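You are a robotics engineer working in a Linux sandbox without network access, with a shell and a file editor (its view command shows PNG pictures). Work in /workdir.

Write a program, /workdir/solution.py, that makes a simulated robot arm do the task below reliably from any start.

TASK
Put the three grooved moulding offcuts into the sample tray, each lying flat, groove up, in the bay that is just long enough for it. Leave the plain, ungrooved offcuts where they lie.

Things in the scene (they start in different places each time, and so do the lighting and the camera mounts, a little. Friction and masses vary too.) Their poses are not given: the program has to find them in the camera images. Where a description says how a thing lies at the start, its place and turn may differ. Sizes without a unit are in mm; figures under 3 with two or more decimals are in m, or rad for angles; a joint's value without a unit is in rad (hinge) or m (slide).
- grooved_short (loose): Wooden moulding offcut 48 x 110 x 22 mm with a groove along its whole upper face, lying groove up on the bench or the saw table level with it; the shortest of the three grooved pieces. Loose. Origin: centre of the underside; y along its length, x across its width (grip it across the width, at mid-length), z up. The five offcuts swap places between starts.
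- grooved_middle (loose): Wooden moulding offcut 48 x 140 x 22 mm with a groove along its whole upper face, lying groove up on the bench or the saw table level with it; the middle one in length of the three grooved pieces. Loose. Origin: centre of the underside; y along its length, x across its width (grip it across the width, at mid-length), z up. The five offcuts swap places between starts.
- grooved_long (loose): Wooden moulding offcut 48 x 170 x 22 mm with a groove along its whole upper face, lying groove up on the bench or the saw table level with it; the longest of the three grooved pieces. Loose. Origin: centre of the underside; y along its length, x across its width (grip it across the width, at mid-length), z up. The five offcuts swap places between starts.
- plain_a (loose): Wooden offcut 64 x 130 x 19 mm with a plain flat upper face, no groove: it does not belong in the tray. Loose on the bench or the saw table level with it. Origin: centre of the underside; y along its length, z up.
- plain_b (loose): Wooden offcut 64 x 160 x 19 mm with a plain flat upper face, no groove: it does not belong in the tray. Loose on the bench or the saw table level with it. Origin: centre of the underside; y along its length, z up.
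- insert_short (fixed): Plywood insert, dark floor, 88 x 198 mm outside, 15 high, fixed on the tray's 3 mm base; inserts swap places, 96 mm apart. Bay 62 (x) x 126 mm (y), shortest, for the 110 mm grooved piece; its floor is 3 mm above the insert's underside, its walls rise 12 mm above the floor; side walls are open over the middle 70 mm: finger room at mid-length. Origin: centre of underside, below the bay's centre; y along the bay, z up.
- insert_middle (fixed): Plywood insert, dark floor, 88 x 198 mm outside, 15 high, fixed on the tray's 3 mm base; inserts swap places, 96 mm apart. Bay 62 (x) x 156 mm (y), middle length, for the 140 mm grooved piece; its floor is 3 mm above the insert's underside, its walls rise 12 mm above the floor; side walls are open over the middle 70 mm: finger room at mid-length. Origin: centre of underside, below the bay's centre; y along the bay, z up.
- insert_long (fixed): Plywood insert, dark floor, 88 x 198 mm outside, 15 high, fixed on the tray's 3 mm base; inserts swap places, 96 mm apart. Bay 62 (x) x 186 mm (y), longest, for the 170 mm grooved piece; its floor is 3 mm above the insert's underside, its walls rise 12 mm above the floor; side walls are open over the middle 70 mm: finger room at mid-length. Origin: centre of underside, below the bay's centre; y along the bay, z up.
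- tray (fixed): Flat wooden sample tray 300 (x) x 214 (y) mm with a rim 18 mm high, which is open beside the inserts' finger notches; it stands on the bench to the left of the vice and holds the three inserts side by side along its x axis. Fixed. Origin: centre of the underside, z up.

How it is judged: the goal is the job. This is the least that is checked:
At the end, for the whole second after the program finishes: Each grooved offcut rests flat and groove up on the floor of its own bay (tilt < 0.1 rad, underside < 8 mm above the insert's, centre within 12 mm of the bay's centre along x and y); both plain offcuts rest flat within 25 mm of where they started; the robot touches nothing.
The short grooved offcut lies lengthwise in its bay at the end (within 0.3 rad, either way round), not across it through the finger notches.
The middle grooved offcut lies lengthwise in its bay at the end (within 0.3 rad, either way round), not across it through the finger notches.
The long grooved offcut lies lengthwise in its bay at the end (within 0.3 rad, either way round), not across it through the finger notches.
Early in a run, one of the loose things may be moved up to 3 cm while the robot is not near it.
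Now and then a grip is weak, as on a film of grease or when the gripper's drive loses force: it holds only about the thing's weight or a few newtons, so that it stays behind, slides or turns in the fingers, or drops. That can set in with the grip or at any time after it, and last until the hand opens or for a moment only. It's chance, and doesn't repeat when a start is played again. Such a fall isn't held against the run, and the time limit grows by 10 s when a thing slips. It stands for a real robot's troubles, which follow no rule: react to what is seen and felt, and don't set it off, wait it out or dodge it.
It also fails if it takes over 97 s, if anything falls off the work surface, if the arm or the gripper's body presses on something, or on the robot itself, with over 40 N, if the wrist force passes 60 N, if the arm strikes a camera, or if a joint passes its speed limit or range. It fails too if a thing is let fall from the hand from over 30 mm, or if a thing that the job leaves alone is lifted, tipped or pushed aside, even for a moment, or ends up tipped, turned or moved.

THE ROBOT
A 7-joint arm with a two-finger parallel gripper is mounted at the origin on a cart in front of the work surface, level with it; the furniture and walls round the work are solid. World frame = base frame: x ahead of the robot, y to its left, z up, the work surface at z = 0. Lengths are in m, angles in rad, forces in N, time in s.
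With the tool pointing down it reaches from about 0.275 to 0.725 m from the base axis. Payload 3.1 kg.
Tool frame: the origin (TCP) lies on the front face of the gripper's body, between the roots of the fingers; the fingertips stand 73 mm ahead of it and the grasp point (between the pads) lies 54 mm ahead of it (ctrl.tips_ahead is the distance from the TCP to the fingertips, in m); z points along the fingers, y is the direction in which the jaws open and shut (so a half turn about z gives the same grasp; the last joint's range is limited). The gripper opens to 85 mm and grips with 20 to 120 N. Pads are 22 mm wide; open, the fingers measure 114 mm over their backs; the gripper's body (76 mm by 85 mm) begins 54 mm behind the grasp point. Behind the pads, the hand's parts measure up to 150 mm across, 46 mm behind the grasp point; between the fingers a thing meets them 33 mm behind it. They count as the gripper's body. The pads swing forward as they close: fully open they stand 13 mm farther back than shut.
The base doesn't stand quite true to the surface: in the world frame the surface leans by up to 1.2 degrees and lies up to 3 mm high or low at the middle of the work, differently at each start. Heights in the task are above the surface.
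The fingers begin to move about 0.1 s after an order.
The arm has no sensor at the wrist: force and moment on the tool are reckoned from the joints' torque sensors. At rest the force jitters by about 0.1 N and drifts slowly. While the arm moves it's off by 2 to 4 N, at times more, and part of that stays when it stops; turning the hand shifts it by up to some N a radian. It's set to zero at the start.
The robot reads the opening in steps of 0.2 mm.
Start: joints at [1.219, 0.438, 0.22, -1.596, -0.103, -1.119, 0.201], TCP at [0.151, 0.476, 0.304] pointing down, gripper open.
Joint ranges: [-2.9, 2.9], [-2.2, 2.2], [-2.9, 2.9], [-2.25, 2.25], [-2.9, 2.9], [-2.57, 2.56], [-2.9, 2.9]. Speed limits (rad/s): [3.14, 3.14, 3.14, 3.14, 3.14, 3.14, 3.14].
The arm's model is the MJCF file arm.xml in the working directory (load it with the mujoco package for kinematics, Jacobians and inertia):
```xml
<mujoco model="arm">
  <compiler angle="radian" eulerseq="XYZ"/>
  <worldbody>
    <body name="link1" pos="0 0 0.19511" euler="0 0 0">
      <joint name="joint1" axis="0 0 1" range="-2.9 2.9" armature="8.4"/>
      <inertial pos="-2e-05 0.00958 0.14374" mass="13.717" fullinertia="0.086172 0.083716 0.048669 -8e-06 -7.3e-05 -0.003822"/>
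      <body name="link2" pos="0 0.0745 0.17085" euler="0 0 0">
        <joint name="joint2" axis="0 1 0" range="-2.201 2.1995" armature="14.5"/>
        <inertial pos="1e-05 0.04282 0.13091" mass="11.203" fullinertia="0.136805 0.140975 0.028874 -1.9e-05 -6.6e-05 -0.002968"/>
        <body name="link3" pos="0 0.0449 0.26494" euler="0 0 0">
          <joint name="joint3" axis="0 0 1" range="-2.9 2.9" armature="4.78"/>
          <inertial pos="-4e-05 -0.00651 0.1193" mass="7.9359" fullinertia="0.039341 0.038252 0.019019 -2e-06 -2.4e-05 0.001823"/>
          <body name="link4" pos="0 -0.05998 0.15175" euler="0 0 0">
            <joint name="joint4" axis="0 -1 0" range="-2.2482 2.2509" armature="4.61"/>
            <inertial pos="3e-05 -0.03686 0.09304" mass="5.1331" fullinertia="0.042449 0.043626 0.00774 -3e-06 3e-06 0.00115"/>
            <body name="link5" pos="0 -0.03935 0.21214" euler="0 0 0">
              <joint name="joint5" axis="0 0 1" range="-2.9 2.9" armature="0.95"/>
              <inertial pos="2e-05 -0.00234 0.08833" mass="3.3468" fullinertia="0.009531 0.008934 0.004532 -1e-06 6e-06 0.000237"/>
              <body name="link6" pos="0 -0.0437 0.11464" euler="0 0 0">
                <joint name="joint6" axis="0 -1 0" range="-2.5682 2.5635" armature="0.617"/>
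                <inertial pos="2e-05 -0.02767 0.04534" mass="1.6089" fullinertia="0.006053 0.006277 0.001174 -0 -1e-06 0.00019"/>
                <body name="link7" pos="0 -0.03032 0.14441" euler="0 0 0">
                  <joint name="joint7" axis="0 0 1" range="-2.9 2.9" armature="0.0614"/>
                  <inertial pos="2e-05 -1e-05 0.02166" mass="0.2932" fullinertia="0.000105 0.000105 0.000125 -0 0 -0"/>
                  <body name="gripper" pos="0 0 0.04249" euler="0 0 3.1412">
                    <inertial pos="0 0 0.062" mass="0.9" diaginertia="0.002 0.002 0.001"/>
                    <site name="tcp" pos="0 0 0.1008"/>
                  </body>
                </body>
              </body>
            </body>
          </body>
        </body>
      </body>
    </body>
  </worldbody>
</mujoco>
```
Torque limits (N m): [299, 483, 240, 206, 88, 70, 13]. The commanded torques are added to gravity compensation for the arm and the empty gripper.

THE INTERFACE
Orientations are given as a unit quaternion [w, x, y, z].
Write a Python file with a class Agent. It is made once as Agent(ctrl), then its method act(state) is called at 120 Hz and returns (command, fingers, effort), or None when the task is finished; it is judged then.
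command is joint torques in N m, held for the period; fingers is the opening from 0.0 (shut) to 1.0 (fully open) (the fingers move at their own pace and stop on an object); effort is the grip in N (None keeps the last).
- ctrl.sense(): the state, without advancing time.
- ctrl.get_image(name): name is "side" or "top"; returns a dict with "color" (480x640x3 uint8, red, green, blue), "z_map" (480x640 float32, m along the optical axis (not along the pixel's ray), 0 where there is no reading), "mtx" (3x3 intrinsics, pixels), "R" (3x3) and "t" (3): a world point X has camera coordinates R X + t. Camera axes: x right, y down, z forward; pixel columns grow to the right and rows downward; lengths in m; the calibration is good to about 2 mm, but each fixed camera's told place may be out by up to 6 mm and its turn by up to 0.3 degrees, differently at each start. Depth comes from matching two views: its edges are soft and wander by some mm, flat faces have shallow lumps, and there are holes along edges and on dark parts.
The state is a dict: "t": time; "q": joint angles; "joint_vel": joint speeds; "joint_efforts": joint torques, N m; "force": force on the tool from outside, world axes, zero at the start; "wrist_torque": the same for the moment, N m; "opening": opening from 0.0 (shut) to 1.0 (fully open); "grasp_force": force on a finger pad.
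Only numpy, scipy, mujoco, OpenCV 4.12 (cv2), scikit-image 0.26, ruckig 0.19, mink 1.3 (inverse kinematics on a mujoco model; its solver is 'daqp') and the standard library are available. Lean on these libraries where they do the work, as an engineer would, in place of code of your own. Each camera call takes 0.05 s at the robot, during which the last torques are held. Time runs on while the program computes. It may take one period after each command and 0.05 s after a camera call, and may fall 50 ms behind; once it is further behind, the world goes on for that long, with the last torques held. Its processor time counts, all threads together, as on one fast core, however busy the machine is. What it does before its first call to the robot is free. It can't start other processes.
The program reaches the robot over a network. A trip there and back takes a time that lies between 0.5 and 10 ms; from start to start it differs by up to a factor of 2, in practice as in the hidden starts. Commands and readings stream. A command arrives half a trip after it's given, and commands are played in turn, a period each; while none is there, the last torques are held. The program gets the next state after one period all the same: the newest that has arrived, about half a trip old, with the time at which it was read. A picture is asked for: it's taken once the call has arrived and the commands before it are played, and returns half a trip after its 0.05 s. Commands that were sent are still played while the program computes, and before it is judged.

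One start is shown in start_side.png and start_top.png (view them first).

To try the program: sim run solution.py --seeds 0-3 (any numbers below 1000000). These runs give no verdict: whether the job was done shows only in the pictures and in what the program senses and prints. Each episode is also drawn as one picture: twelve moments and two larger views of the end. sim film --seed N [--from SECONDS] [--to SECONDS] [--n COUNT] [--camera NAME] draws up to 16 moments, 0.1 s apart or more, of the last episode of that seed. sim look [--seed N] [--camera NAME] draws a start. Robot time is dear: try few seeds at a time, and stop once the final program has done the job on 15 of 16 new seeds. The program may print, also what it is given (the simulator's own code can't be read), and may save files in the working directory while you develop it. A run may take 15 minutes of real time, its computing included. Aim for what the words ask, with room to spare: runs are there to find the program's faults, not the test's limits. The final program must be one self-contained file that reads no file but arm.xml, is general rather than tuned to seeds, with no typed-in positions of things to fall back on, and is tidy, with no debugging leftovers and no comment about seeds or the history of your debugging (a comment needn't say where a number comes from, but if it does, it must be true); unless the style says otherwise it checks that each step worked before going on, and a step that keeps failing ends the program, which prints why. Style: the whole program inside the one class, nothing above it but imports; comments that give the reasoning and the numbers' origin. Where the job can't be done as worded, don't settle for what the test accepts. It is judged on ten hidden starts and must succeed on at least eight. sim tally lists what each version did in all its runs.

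View /workdir/start_side.png

View /workdir/start_top.png

```bash
cd /workdir; ls -la; sim --help; sim run --help; nproc; python3 -c "import mujoco;print(mujoco.__version__)"
```

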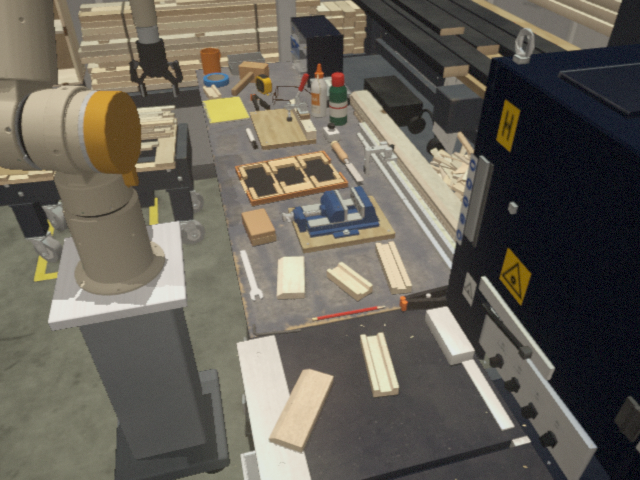

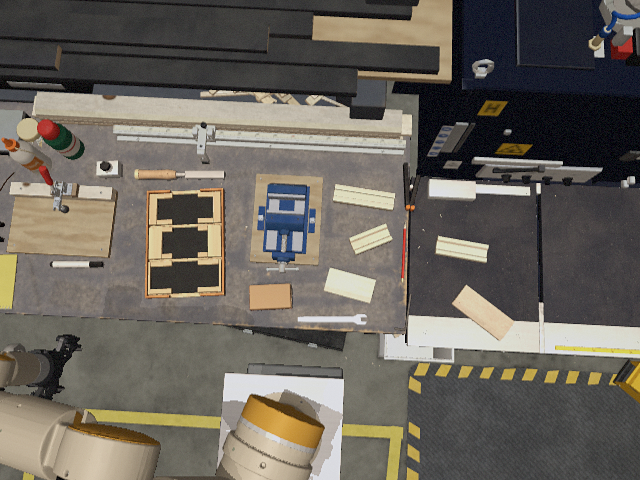

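```text
total 1052
drwxr-xr-x  3 agent agent   4096 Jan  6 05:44 .
drwxr-xr-x 23 root  root    4096 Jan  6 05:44 ..
-rw-r--r--  1 agent agent   2438 Jan  1  1970 arm.xml
drwxr-xr-x  2 agent agent   4096 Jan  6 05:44 pics
-rw-r--r--  1 agent agent 518458 Jan  1  1970 start_side.png
-rw-r--r--  1 agent agent 537240 Jan  1  1970 start_top.png
usage: sim [-h] {run,look,film,tally} ...

positional arguments:
  {run,look,film,tally}

options:
  -h, --help            show this help message and exit
usage: sim run [-h] [--seeds SEEDS] [--film] program

positional arguments:
  program

options:
  -h, --help     show this help message and exit
  --seeds SEEDS
  --film
4
3.10.0
```

```bash
cd /workdir; sim look --help; sim film --help; sim tally; mkdir -p dev; cat > dev/grab.py <<'E'
import numpy as np, pickle, time, os
class Agent:
    def __init__(s, ctrl):
        s.c=ctrl
        print([a for a in dir(ctrl) if not a.startswith('_')], ctrl.tips_ahead)
        st=ctrl.sense(); print(st)
        d={'top':[ctrl.get_image('top') for i in range(3)],'side':[ctrl.get_image('side') for i in range(2)],'st':st}
        print(ctrl.sense())
        n=len([f for f in os.listdir('dev') if f.startswith('cap')])
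        pickle.dump(d,open('dev/cap%d.pkl'%n,'wb'))
    def act(s,st): return None
E
sim run dev/grab.py --seeds 0-5; ls dev pics
```

```text
usage: sim look [-h] [--seed SEED] [--camera CAMERA]

options:
  -h, --help       show this help message and exit
  --seed SEED
  --camera CAMERA
usage: sim film [-h] [--seed SEED] [--from START] [--to STOP] [--n N]
                [--camera CAMERA]

options:
  -h, --help       show this help message and exit
  --seed SEED
  --from START
  --to STOP
  --n N
  --camera CAMERA
no runs yet
seed 0: ran (1.57 s)
  peaks (forces smoothed over 0.04 s; joint_speed as a share of its limit): {'wrist_N': 0.57, 'joint_speed': 0.01}
  printed:
    ['IKError', 'get_image', 'sense', 'tips_ahead'] 0.0726
    {'t': 0.0, 'q': array([ 1.21932137,  0.44488546,  0.22063986, -1.60130087, -0.10171714,
           -1.11937487,  0.20133084]), 'joint_vel': array([-6.05007764e-04, -2.50789023e-04, -4.98642357e-04, -1.96007407e-05,
            2.84101964e-04,  9.25408164e-04,  9.17569664e-05]), 'joint_efforts': array([ 2.41604345e-03, -6.07294262e+01, -3.61812211e+00,  1.98575859e+01,
           -1.83738641e+00, -7.65020949e-02,  7.98592490e-03]), 'force': array([0., 0., 0.]), 'wrist_torque': array([-0.00437232, -0.00282818, -0.00657666]), 'grasp_force': 0.0, 'opening': 0.9994379391100702}
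    {'t': 0.2667, 'q': array([ 1.21930601,  0.44491502,  0.22054947, -1.60133554, -0.10173449,
           -1.11932785,  0.20130479]), 'joint_vel': array([-6.08990098e-05,  1.66578953e-04,  5.80510325e-05, -7.33182033e-05,
           -1.90506320e-04,  1.95788035e-04, -6.01052638e-05]), 'joint_efforts': array([ 1.60690200e-02, -6.27160833e+01, -3.60140929e+00,  2.09080944e+01,
           -1.84565251e+00, -2.50626132e-02,  5.43435924e-03]), 'force': array([ 0.04291528, -0.26357918, -0.07826004]), 'wrist_torque': array([-0.02894763, -0.00428649, -0.00393412]), 'grasp_force': 0.0, 'opening': 0.9994379391100702}
seed 1: ran (1.57 s)
  peaks (forces smoothed over 0.04 s; joint_speed as a share of its limit): {'wrist_N': 0.61, 'joint_speed': 0.01}
  printed:
    ['IKError', 'get_image', 'sense', 'tips_ahead'] 0.0726
    {'t': 0.0, 'q': array([ 1.21954076,  0.44476852,  0.22065265, -1.60138315, -0.10167542,
           -1.11935908,  0.20129125]), 'joint_vel': array([-5.17012549e-04, -2.75851583e-05,  6.47791151e-04,  5.00135380e-04,
            3.59610942e-04,  4.70010002e-04,  2.63289503e-04]), 'joint_efforts': array([-1.17006140e+00, -5.95539057e+01, -3.79036064e+00,  2.00856402e+01,
           -1.88672693e+00, -2.71250621e-02,  7.85158119e-03]), 'force': array([0., 0., 0.]), 'wrist_torque': array([ 0.00648992, -0.01484863,  0.00439312]), 'grasp_force': 0.0, 'opening': 0.9994379391100702}
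    {'t': 0.2667, 'q': array([ 1.21949866,  0.44477902,  0.22062508, -1.60139065, -0.10171546,
           -1.11936016,  0.20131164]), 'joint_vel': array([-4.59961926e-04,  7.70213123e-04, -4.34255561e-04,  5.72475236e-05,
           -4.57319682e-04, -3.32847228e-04, -1.13468394e-05]), 'joint_efforts': array([-1.22466871e+00, -6.15573935e+01, -3.83494931e+00,  2.10805148e+01,
           -1.90909959e+00, -2.52951061e-02, -4.59952491e-04]), 'force': array([-0.05539129, -0.00614096, -0.02124727]), 'wrist_torque': array([-0.01671551, -0.01447539, -0.00247106]), 'grasp_force': 0.0, 'opening': 0.9994379391100702}
seed 2: ran (1.57 s)
  peaks (forces smoothed over 0.04 s; joint_speed as a share of its limit): {'wrist_N': 0.58, 'joint_speed': 0.01}
  printed:
    ['IKError', 'get_image', 'sense', 'tips_ahead'] 0.0726
    {'t': 0.0, 'q': array([ 1.21932114,  0.44493441,  0.22061425, -1.60128828, -0.10174177,
           -1.1192974 ,  0.20130461]), 'joint_vel': array([ 3.70511021e-04,  2.12231362e-04,  3.59077424e-04, -4.57976624e-04,
            2.84849683e-04,  1.63961853e-04,  7.84523247e-05]), 'joint_efforts': array([ 2.81702697e-01, -6.09878964e+01, -3.58180998e+00,  1.98067639e+01,
           -1.82145247e+00, -8.63610823e-02, -1.35285270e-03]), 'force': array([0., 0., 0.]), 'wrist_torque': array([ 0.00163446,  0.0085271 , -0.00464418]), 'grasp_force': 0.0, 'opening': 0.9994379391100702}
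    {'t': 0.2667, 'q': array([ 1.21923377,  0.44494807,  0.2205736 , -1.6013437 , -0.10173513,
           -1.11928334,  0.20131867]), 'joint_vel': array([-1.22753822e-04,  6.48078838e-04,  4.24842278e-05, -6.24212431e-04,
            1.70454427e-04,  3.71839864e-04,  1.36563479e-04]), 'joint_efforts': array([ 3.41615102e-01, -6.30213968e+01, -3.53422789e+00,  2.08744673e+01,
           -1.84714510e+00, -5.83197960e-02, -1.26941012e-02]), 'force': array([ 0.15572903, -0.2595396 , -0.13932356]), 'wrist_torque': array([ 0.01951025, -0.0026998 ,  0.00657352]), 'grasp_force': 0.0, 'opening': 0.9994379391100702}
seed 3: ran (1.57 s)
  peaks (forces smoothed over 0.04 s; joint_speed as a share of its limit): {'wrist_N': 0.63, 'joint_speed': 0.01}
  printed:
    ['IKError', 'get_image', 'sense', 'tips_ahead'] 0.0726
    {'t': 0.0, 'q': array([ 1.21912033,  0.44491347,  0.22047264, -1.60130151, -0.10172156,
           -1.1193402 ,  0.20131108]), 'joint_vel': array([ 5.69946566e-05,  3.30714081e-04, -1.19707215e-04, -3.18012051e-04,
           -5.37921532e-06, -3.51239749e-04, -6.31391512e-07]), 'joint_efforts': array([ 1.35881832e+00, -6.08433136e+01, -3.06935913e+00,  1.98389659e+01,
           -1.77642736e+00, -6.04537835e-02,  9.65082988e-03]), 'force': array([0., 0., 0.]), 'wrist_torque': array([-0.00431932, -0.00600464, -0.00918214]), 'grasp_force': 0.0, 'opening': 0.9994379391100702}
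    {'t': 0.2667, 'q': array([ 1.21905444,  0.44493047,  0.22045686, -1.60130527, -0.10176616,
           -1.11934966,  0.20131292]), 'joint_vel': array([-5.49591931e-05, -3.06173222e-04,  2.83651159e-04, -4.44913106e-04,
            2.53289587e-04, -7.03398120e-04,  5.89831978e-05]), 'joint_efforts': array([ 1.19918012e+00, -6.27733075e+01, -3.20254865e+00,  2.07825938e+01,
           -1.81788292e+00, -7.50042020e-02,  1.38603096e-03]), 'force': array([-0.18812724,  0.09675926, -0.03815479]), 'wrist_torque': array([-0.00465511,  0.01559092,  0.01803499]), 'grasp_force': 0.0, 'opening': 0.9994379391100702}
seed 4: ran (1.56 s)
  peaks (forces smoothed over 0.04 s; joint_speed as a share of its limit): {'wrist_N': 0.59, 'joint_speed': 0.01}
  printed:
    ['IKError', 'get_image', 'sense', 'tips_ahead'] 0.0726
    {'t': 0.0, 'q': array([ 1.21949207,  0.44476493,  0.2206241 , -1.60135531, -0.10167947,
           -1.11937583,  0.20126711]), 'joint_vel': array([-1.77596183e-04, -2.68790689e-04, -2.77060048e-04,  1.22389907e-04,
            2.25017289e-04, -1.06601446e-04, -2.24215863e-06]), 'joint_efforts': array([-8.53437975e-01, -5.95319876e+01, -3.65137013e+00,  2.00908503e+01,
           -1.88304652e+00, -1.22035871e-02, -3.42126274e-03]), 'force': array([0., 0., 0.]), 'wrist_torque': array([ 0.01705506, -0.01224965,  0.01831518]), 'grasp_force': 0.0, 'opening': 0.9994379391100702}
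    {'t': 0.2583, 'q': array([ 1.21944244,  0.44479285,  0.22056479, -1.60139035, -0.10169354,
           -1.11941081,  0.20131262]), 'joint_vel': array([-1.51281690e-04,  5.27700444e-04, -1.60965699e-04, -6.98570588e-04,
           -3.33952133e-04,  1.68920157e-05, -9.74598428e-05]), 'joint_efforts': array([-7.97184737e-01, -6.14876190e+01, -3.58572024e+00,  2.10822505e+01,
           -1.84883420e+00, -7.75227024e-03,  4.27640701e-03]), 'force': array([ 0.23054236, -0.10578704, -0.10425451]), 'wrist_torque': array([-0.01550735, -0.0188531 ,  0.01731159]), 'grasp_force': 0.0, 'opening': 0.9994379391100702}
seed 5: ran (1.57 s)
  peaks (forces smoothed over 0.04 s; joint_speed as a share of its limit): {'wrist_N': 0.6, 'joint_speed': 0.01}
  printed:
    ['IKError', 'get_image', 'sense', 'tips_ahead'] 0.0726
    {'t': 0.0, 'q': array([ 1.21934511,  0.44492745,  0.22063763, -1.60131293, -0.10170588,
           -1.11934301,  0.20126139]), 'joint_vel': array([-2.98839769e-04, -5.34477616e-04,  1.81941348e-04, -2.92777870e-05,
            2.59526793e-04, -7.42382665e-04, -3.50224576e-04]), 'joint_efforts': array([ 4.16881142e-02, -6.11164905e+01, -3.71576441e+00,  1.97661950e+01,
           -1.83687017e+00, -9.79992623e-02,  1.15163088e-02]), 'force': array([0., 0., 0.]), 'wrist_torque': array([-0.00144135,  0.00385803,  0.00618447]), 'grasp_force': 0.0, 'opening': 0.9994379391100702}
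    {'t': 0.2667, 'q': array([ 1.21929338,  0.44495354,  0.22057919, -1.60128292, -0.10172638,
           -1.11932841,  0.20132475]), 'joint_vel': array([ 1.83113541e-05,  3.10108639e-04, -6.52702504e-05,  1.59516959e-04,
            2.55235367e-05,  5.68670941e-04,  2.12418658e-05]), 'joint_efforts': array([-5.43238556e-03, -6.31529472e+01, -3.72302094e+00,  2.08685074e+01,
           -1.83504494e+00, -1.89268768e-02,  6.26774676e-03]), 'force': array([ 0.10253112, -0.29811524,  0.09075104]), 'wrist_torque': array([-0.05198678,  0.00855691,  0.03137992]), 'grasp_force': 0.0, 'opening': 0.9994379391100702}
6 run
dev:
cap0.pkl
cap1.pkl
cap2.pkl
cap3.pkl
cap4.pkl
cap5.pkl
grab.py

pics:
```

```bash
cd /workdir; cat > dev/v.py <<'E'
import pickle,numpy as np,cv2
np.set_printoptions(precision=4,suppress=True)
def cloud(im):
    K=im['mtx'];z=im['z_map'];v,u=np.mgrid[:480,:640]
    P=np.stack([(u-K[0,2])/K[0,0]*z,(v-K[1,2])/K[1,1]*z,z],-1)
    return (P-im['t'])@im['R']
if __name__=='__main__':
  rows=[]
  for i in range(6):
    d=pickle.load(open(f'dev/cap{i}.pkl','rb'))
    for n in ('top','side'):
        im=d[n][0]; print(n,-im['R'].T@im['t'],im['R'][2],im['mtx'][0],im['mtx'][1])
    im=d['top'][0]
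    P=cloud(im); h=np.clip((P[...,2]+.02)/.07*255,0,255).astype('u1')
    c=cv2.applyColorMap(h,cv2.COLORMAP_TURBO); c[im['z_map']==0]=0
    a=np.hstack([im['color'][130:370,100:600,::-1],c[130:370,100:600]])
    rows.append(a)
  cv2.imwrite('dev/a.png',cv2.resize(np.vstack(rows[:3]),None,fx=1.8,fy=1.8,interpolation=cv2.INTER_NEAREST))
  cv2.imwrite('dev/b.png',cv2.resize(np.vstack(rows[3:]),None,fx=1.8,fy=1.8,interpolation=cv2.INTER_NEAREST))
E
python3 dev/v.py
```

View /workdir/dev/a.png

View /workdir/dev/b.png

```text
top [ 0.1877 -0.1098  1.6344] [ 0.1923  0.0161 -0.9812] [592.0116   0.     322.4735] [  0.     592.0116 236.7791]
side [ 0.2261 -1.0965  0.8491] [ 0.2184  0.7703 -0.5991] [525.9412   0.     326.8713] [  0.     525.9412 244.3799]
top [ 0.1764 -0.0969  1.6226] [ 0.1976  0.0072 -0.9803] [592.0116   0.     322.4735] [  0.     592.0116 236.7791]
side [ 0.1891 -1.092   0.8471] [ 0.2397  0.7524 -0.6135] [525.9412   0.     326.8713] [  0.     525.9412 244.3799]
top [ 0.2338 -0.0778  1.612 ] [ 0.1561 -0.006  -0.9877] [592.0116   0.     322.4735] [  0.     592.0116 236.7791]
side [ 0.2385 -1.0786  0.875 ] [ 0.1974  0.7367 -0.6468] [525.9412   0.     326.8713] [  0.     525.9412 244.3799]
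top [ 0.208  -0.0868  1.6148] [ 0.1919  0.0093 -0.9814] [592.0116   0.     322.4735] [  0.     592.0116 236.7791]
side [ 0.2067 -1.0939  0.838 ] [ 0.2218  0.7615 -0.609 ] [525.9412   0.     326.8713] [  0.     525.9412 244.3799]
top [ 0.1844 -0.1092  1.6331] [ 0.1976  0.0131 -0.9802] [592.0116   0.     322.4735] [  0.     592.0116 236.7791]
side [ 0.2353 -1.1043  0.8373] [ 0.1955  0.7752 -0.6007] [525.9412   0.     326.8713] [  0.     525.9412 244.3799]
top [ 0.2282 -0.0757  1.6103] [ 0.1818 -0.0112 -0.9833] [592.0116   0.     322.4735] [  0.     592.0116 236.7791]
side [ 0.2233 -1.0752  0.8799] [ 0.2213  0.743  -0.6316] [525.9412   0.     326.8713] [  0.     525.9412 244.3799]
```

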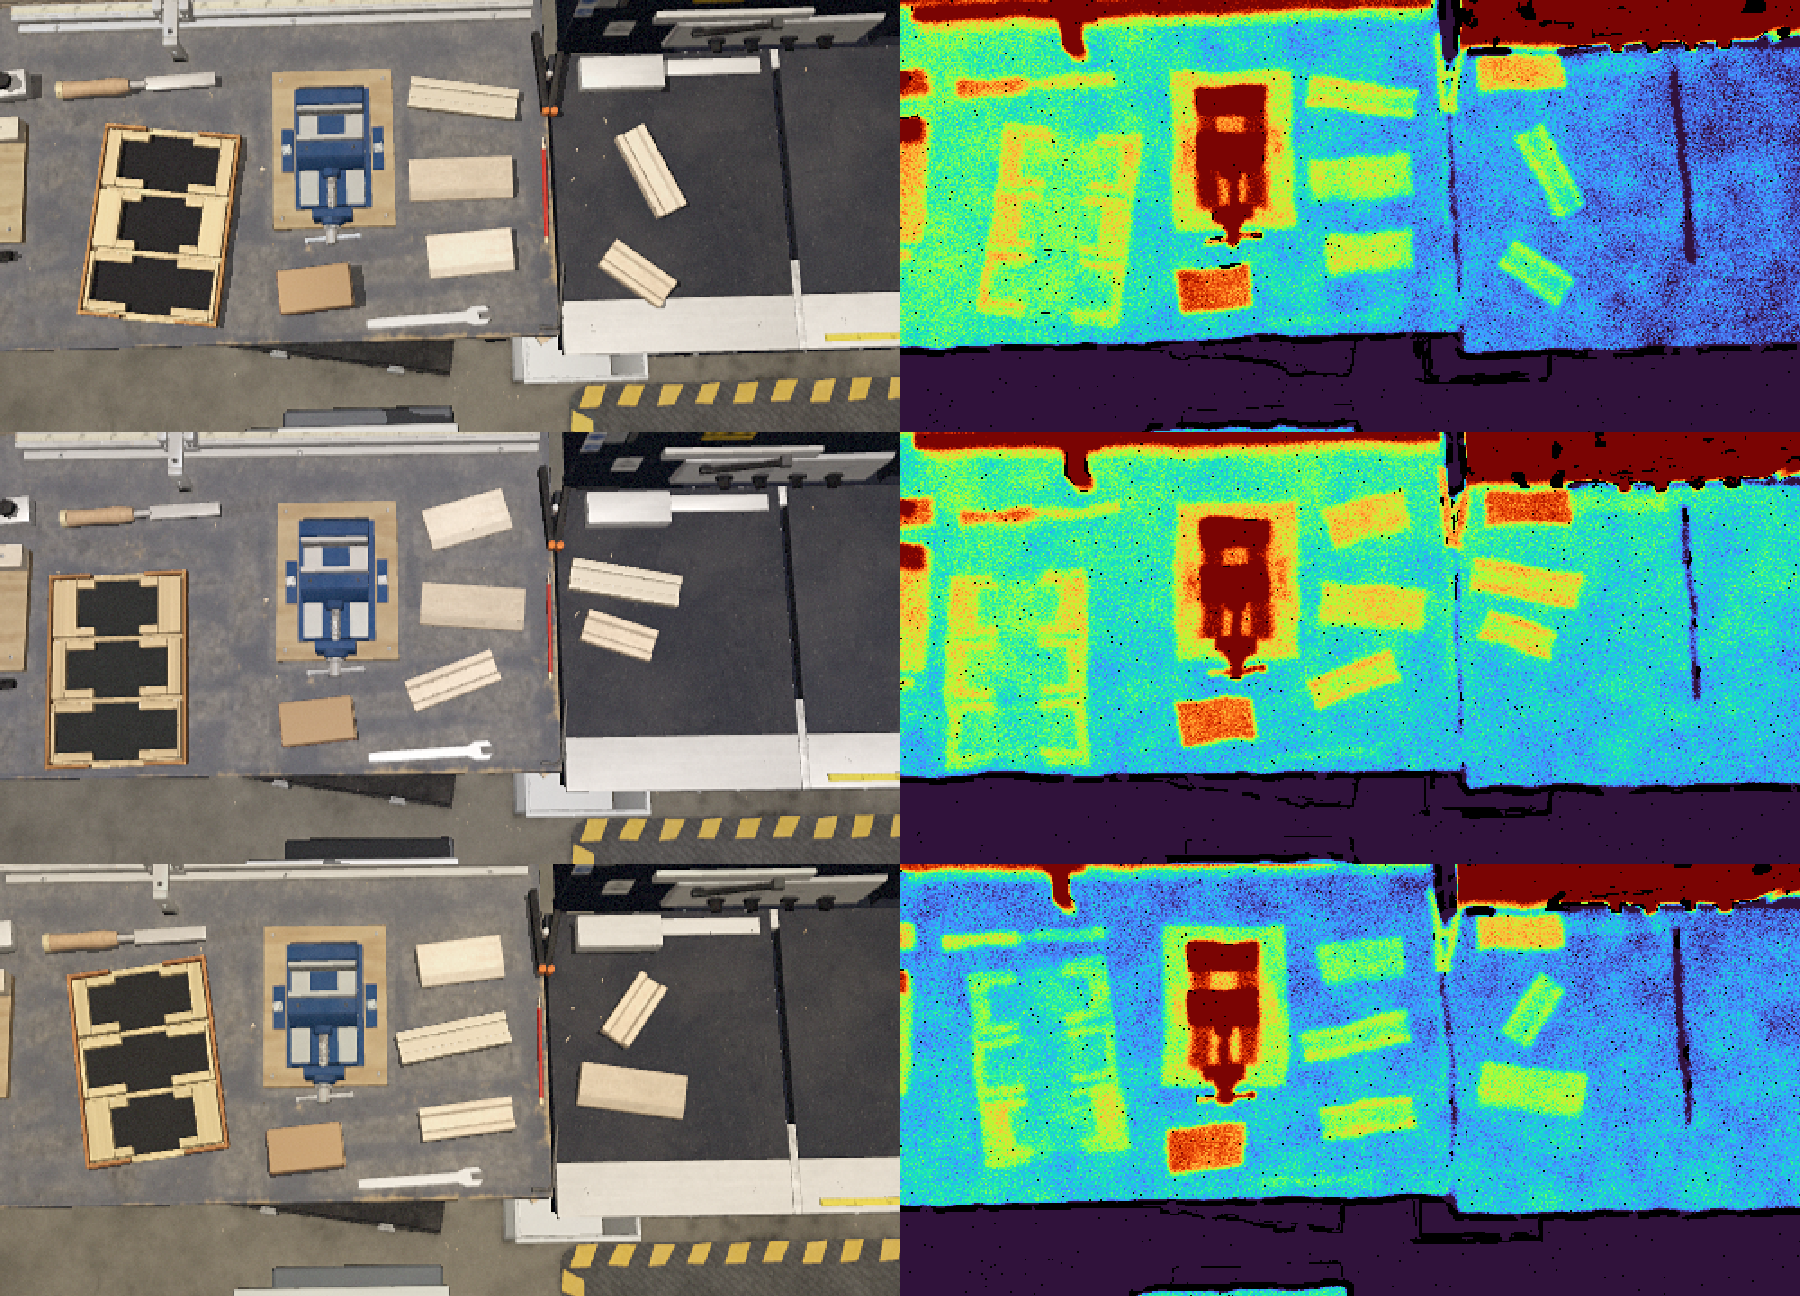

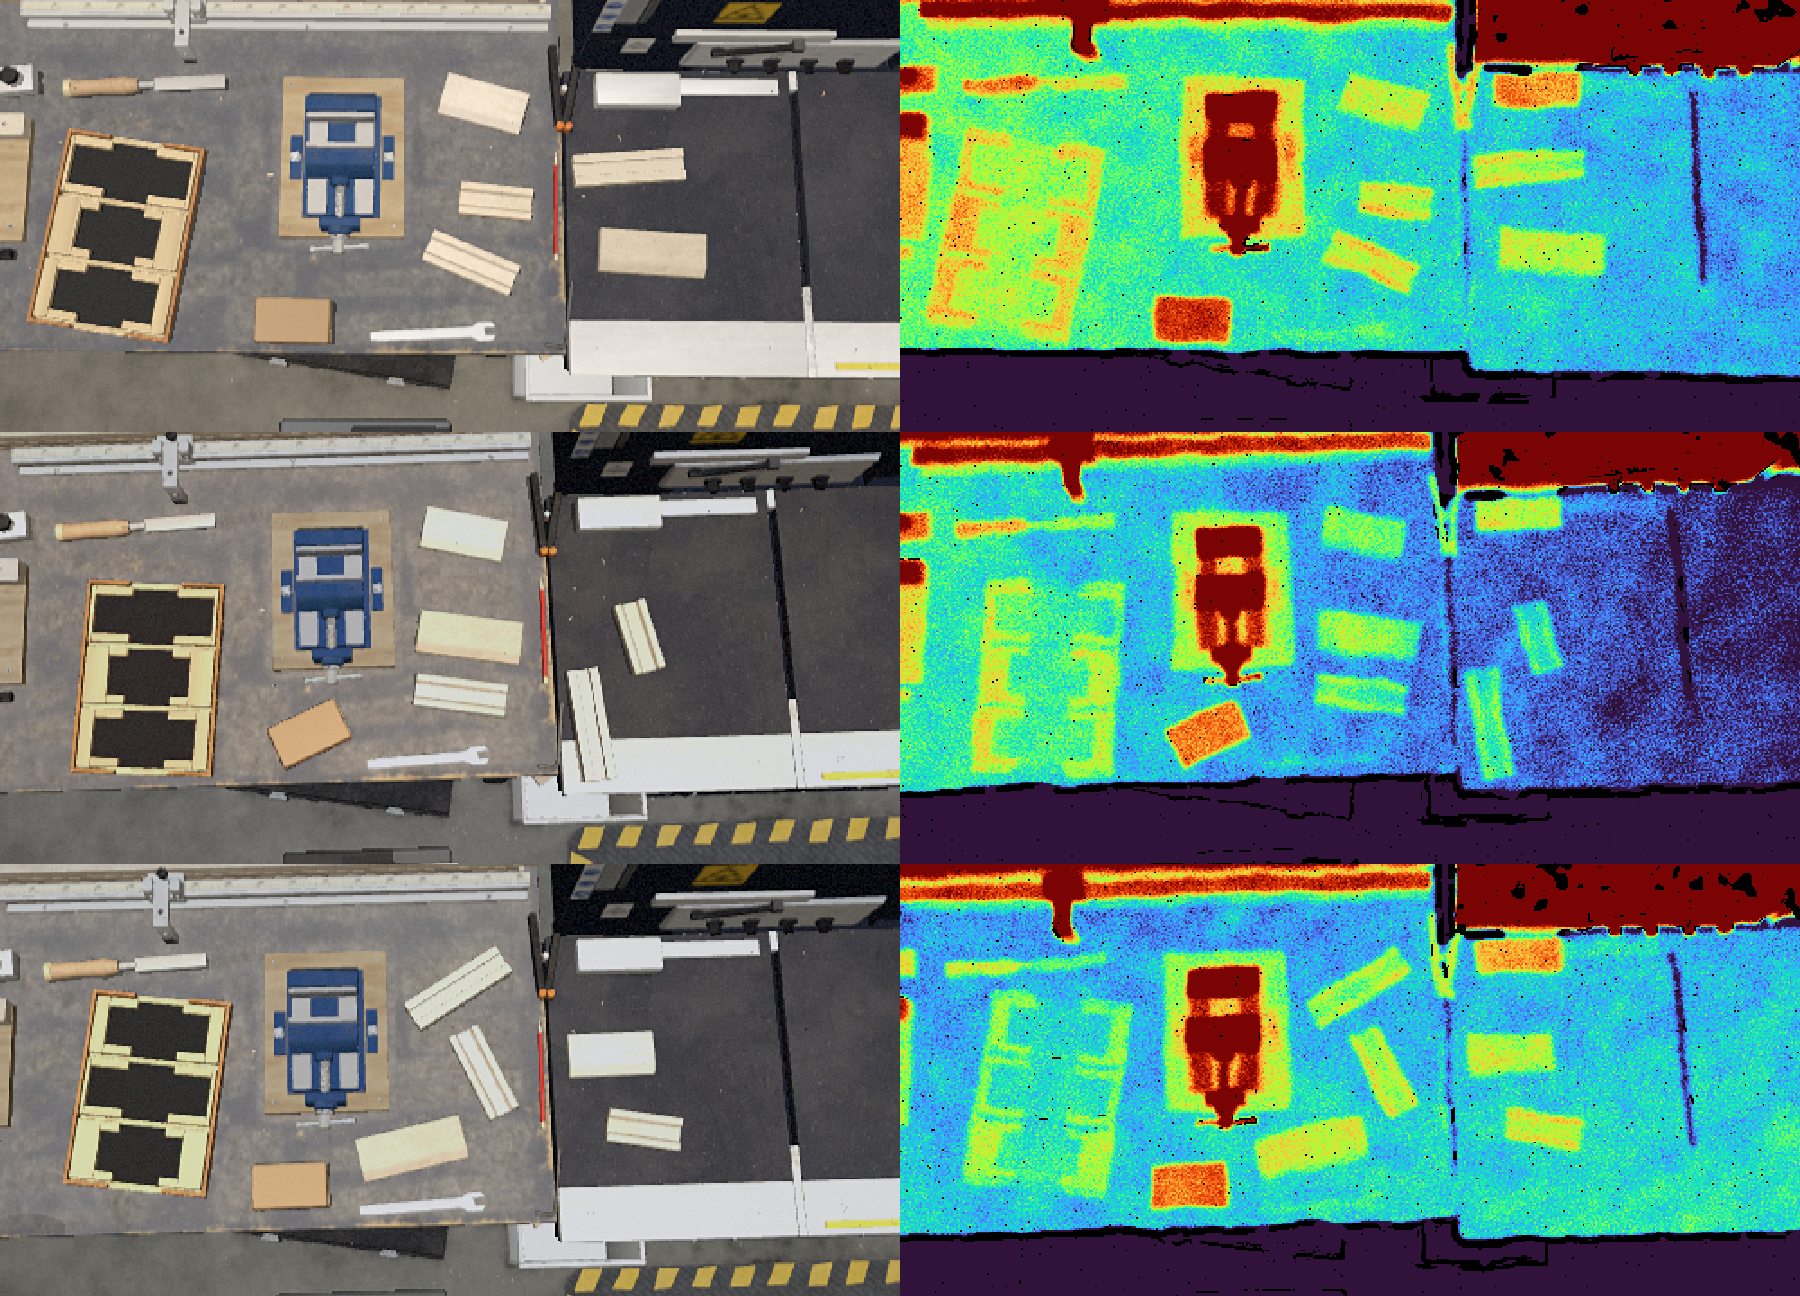

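```bash
cd /workdir; cat > dev/v2.py <<'E'
import sys; sys.path.insert(0,'dev')
from v import *
d=pickle.load(open('dev/cap4.pkl','rb')); e=pickle.load(open('dev/cap0.pkl','rb'))
z=lambda a:cv2.resize(a[...,::-1],None,fx=5,fy=5,interpolation=cv2.INTER_NEAREST)
cv2.imwrite('dev/a.png',np.vstack([z(d['top'][0]['color'][195:335,130:490]),z(e['top'][0]['color'][185:325,130:490])]))
a,b=d['top'][0],d['top'][1]
m=(slice(200,300),slice(480,580))
print('depth temporal',np.std((a['z_map']-b['z_map'])[m][(a['z_map'][m]>0)&(b['z_map'][m]>0)])/1.41,'col',np.std(a['color'][m].astype(float)-b['color'][m])/1.41)
import matplotlib; matplotlib.use('Agg'); import matplotlib.pyplot as plt
f,ax=plt.subplots(2,1,figsize=(18,16))
for k,(lo,hi) in enumerate([(-.01,.12),(0,.8)]):
  for n in ('side','top'):
    P=cloud(e[n][0])[e[n][0]['z_map']>0]; P=P[(P[:,2]>-.05)]; P=P[np.argsort(P[:,2])]
    if k==0 and n=='side': continue
    s=ax[k].scatter(-P[:,1],P[:,0],c=P[:,2],s=5,vmin=lo,vmax=hi,cmap='turbo')
  ax[k].set_xlim(-.8,.9);ax[k].set_ylim(.1,.95);ax[k].set_aspect(1);ax[k].grid();plt.colorbar(s)
plt.tight_layout();plt.savefig('dev/b.png')
E
python3 dev/v2.py
```

View /workdir/dev/a.png

View /workdir/dev/b.png

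```text
depth temporal 0.004174175 col 2.76141561992922
Traceback (most recent call last):
  File "/workdir/dev/v2.py", line 9, in <module>
    import matplotlib; matplotlib.use('Agg'); import matplotlib.pyplot as plt
    ^^^^^^^^^^^^^^^^^
ModuleNotFoundError: No module named 'matplotlib'
```

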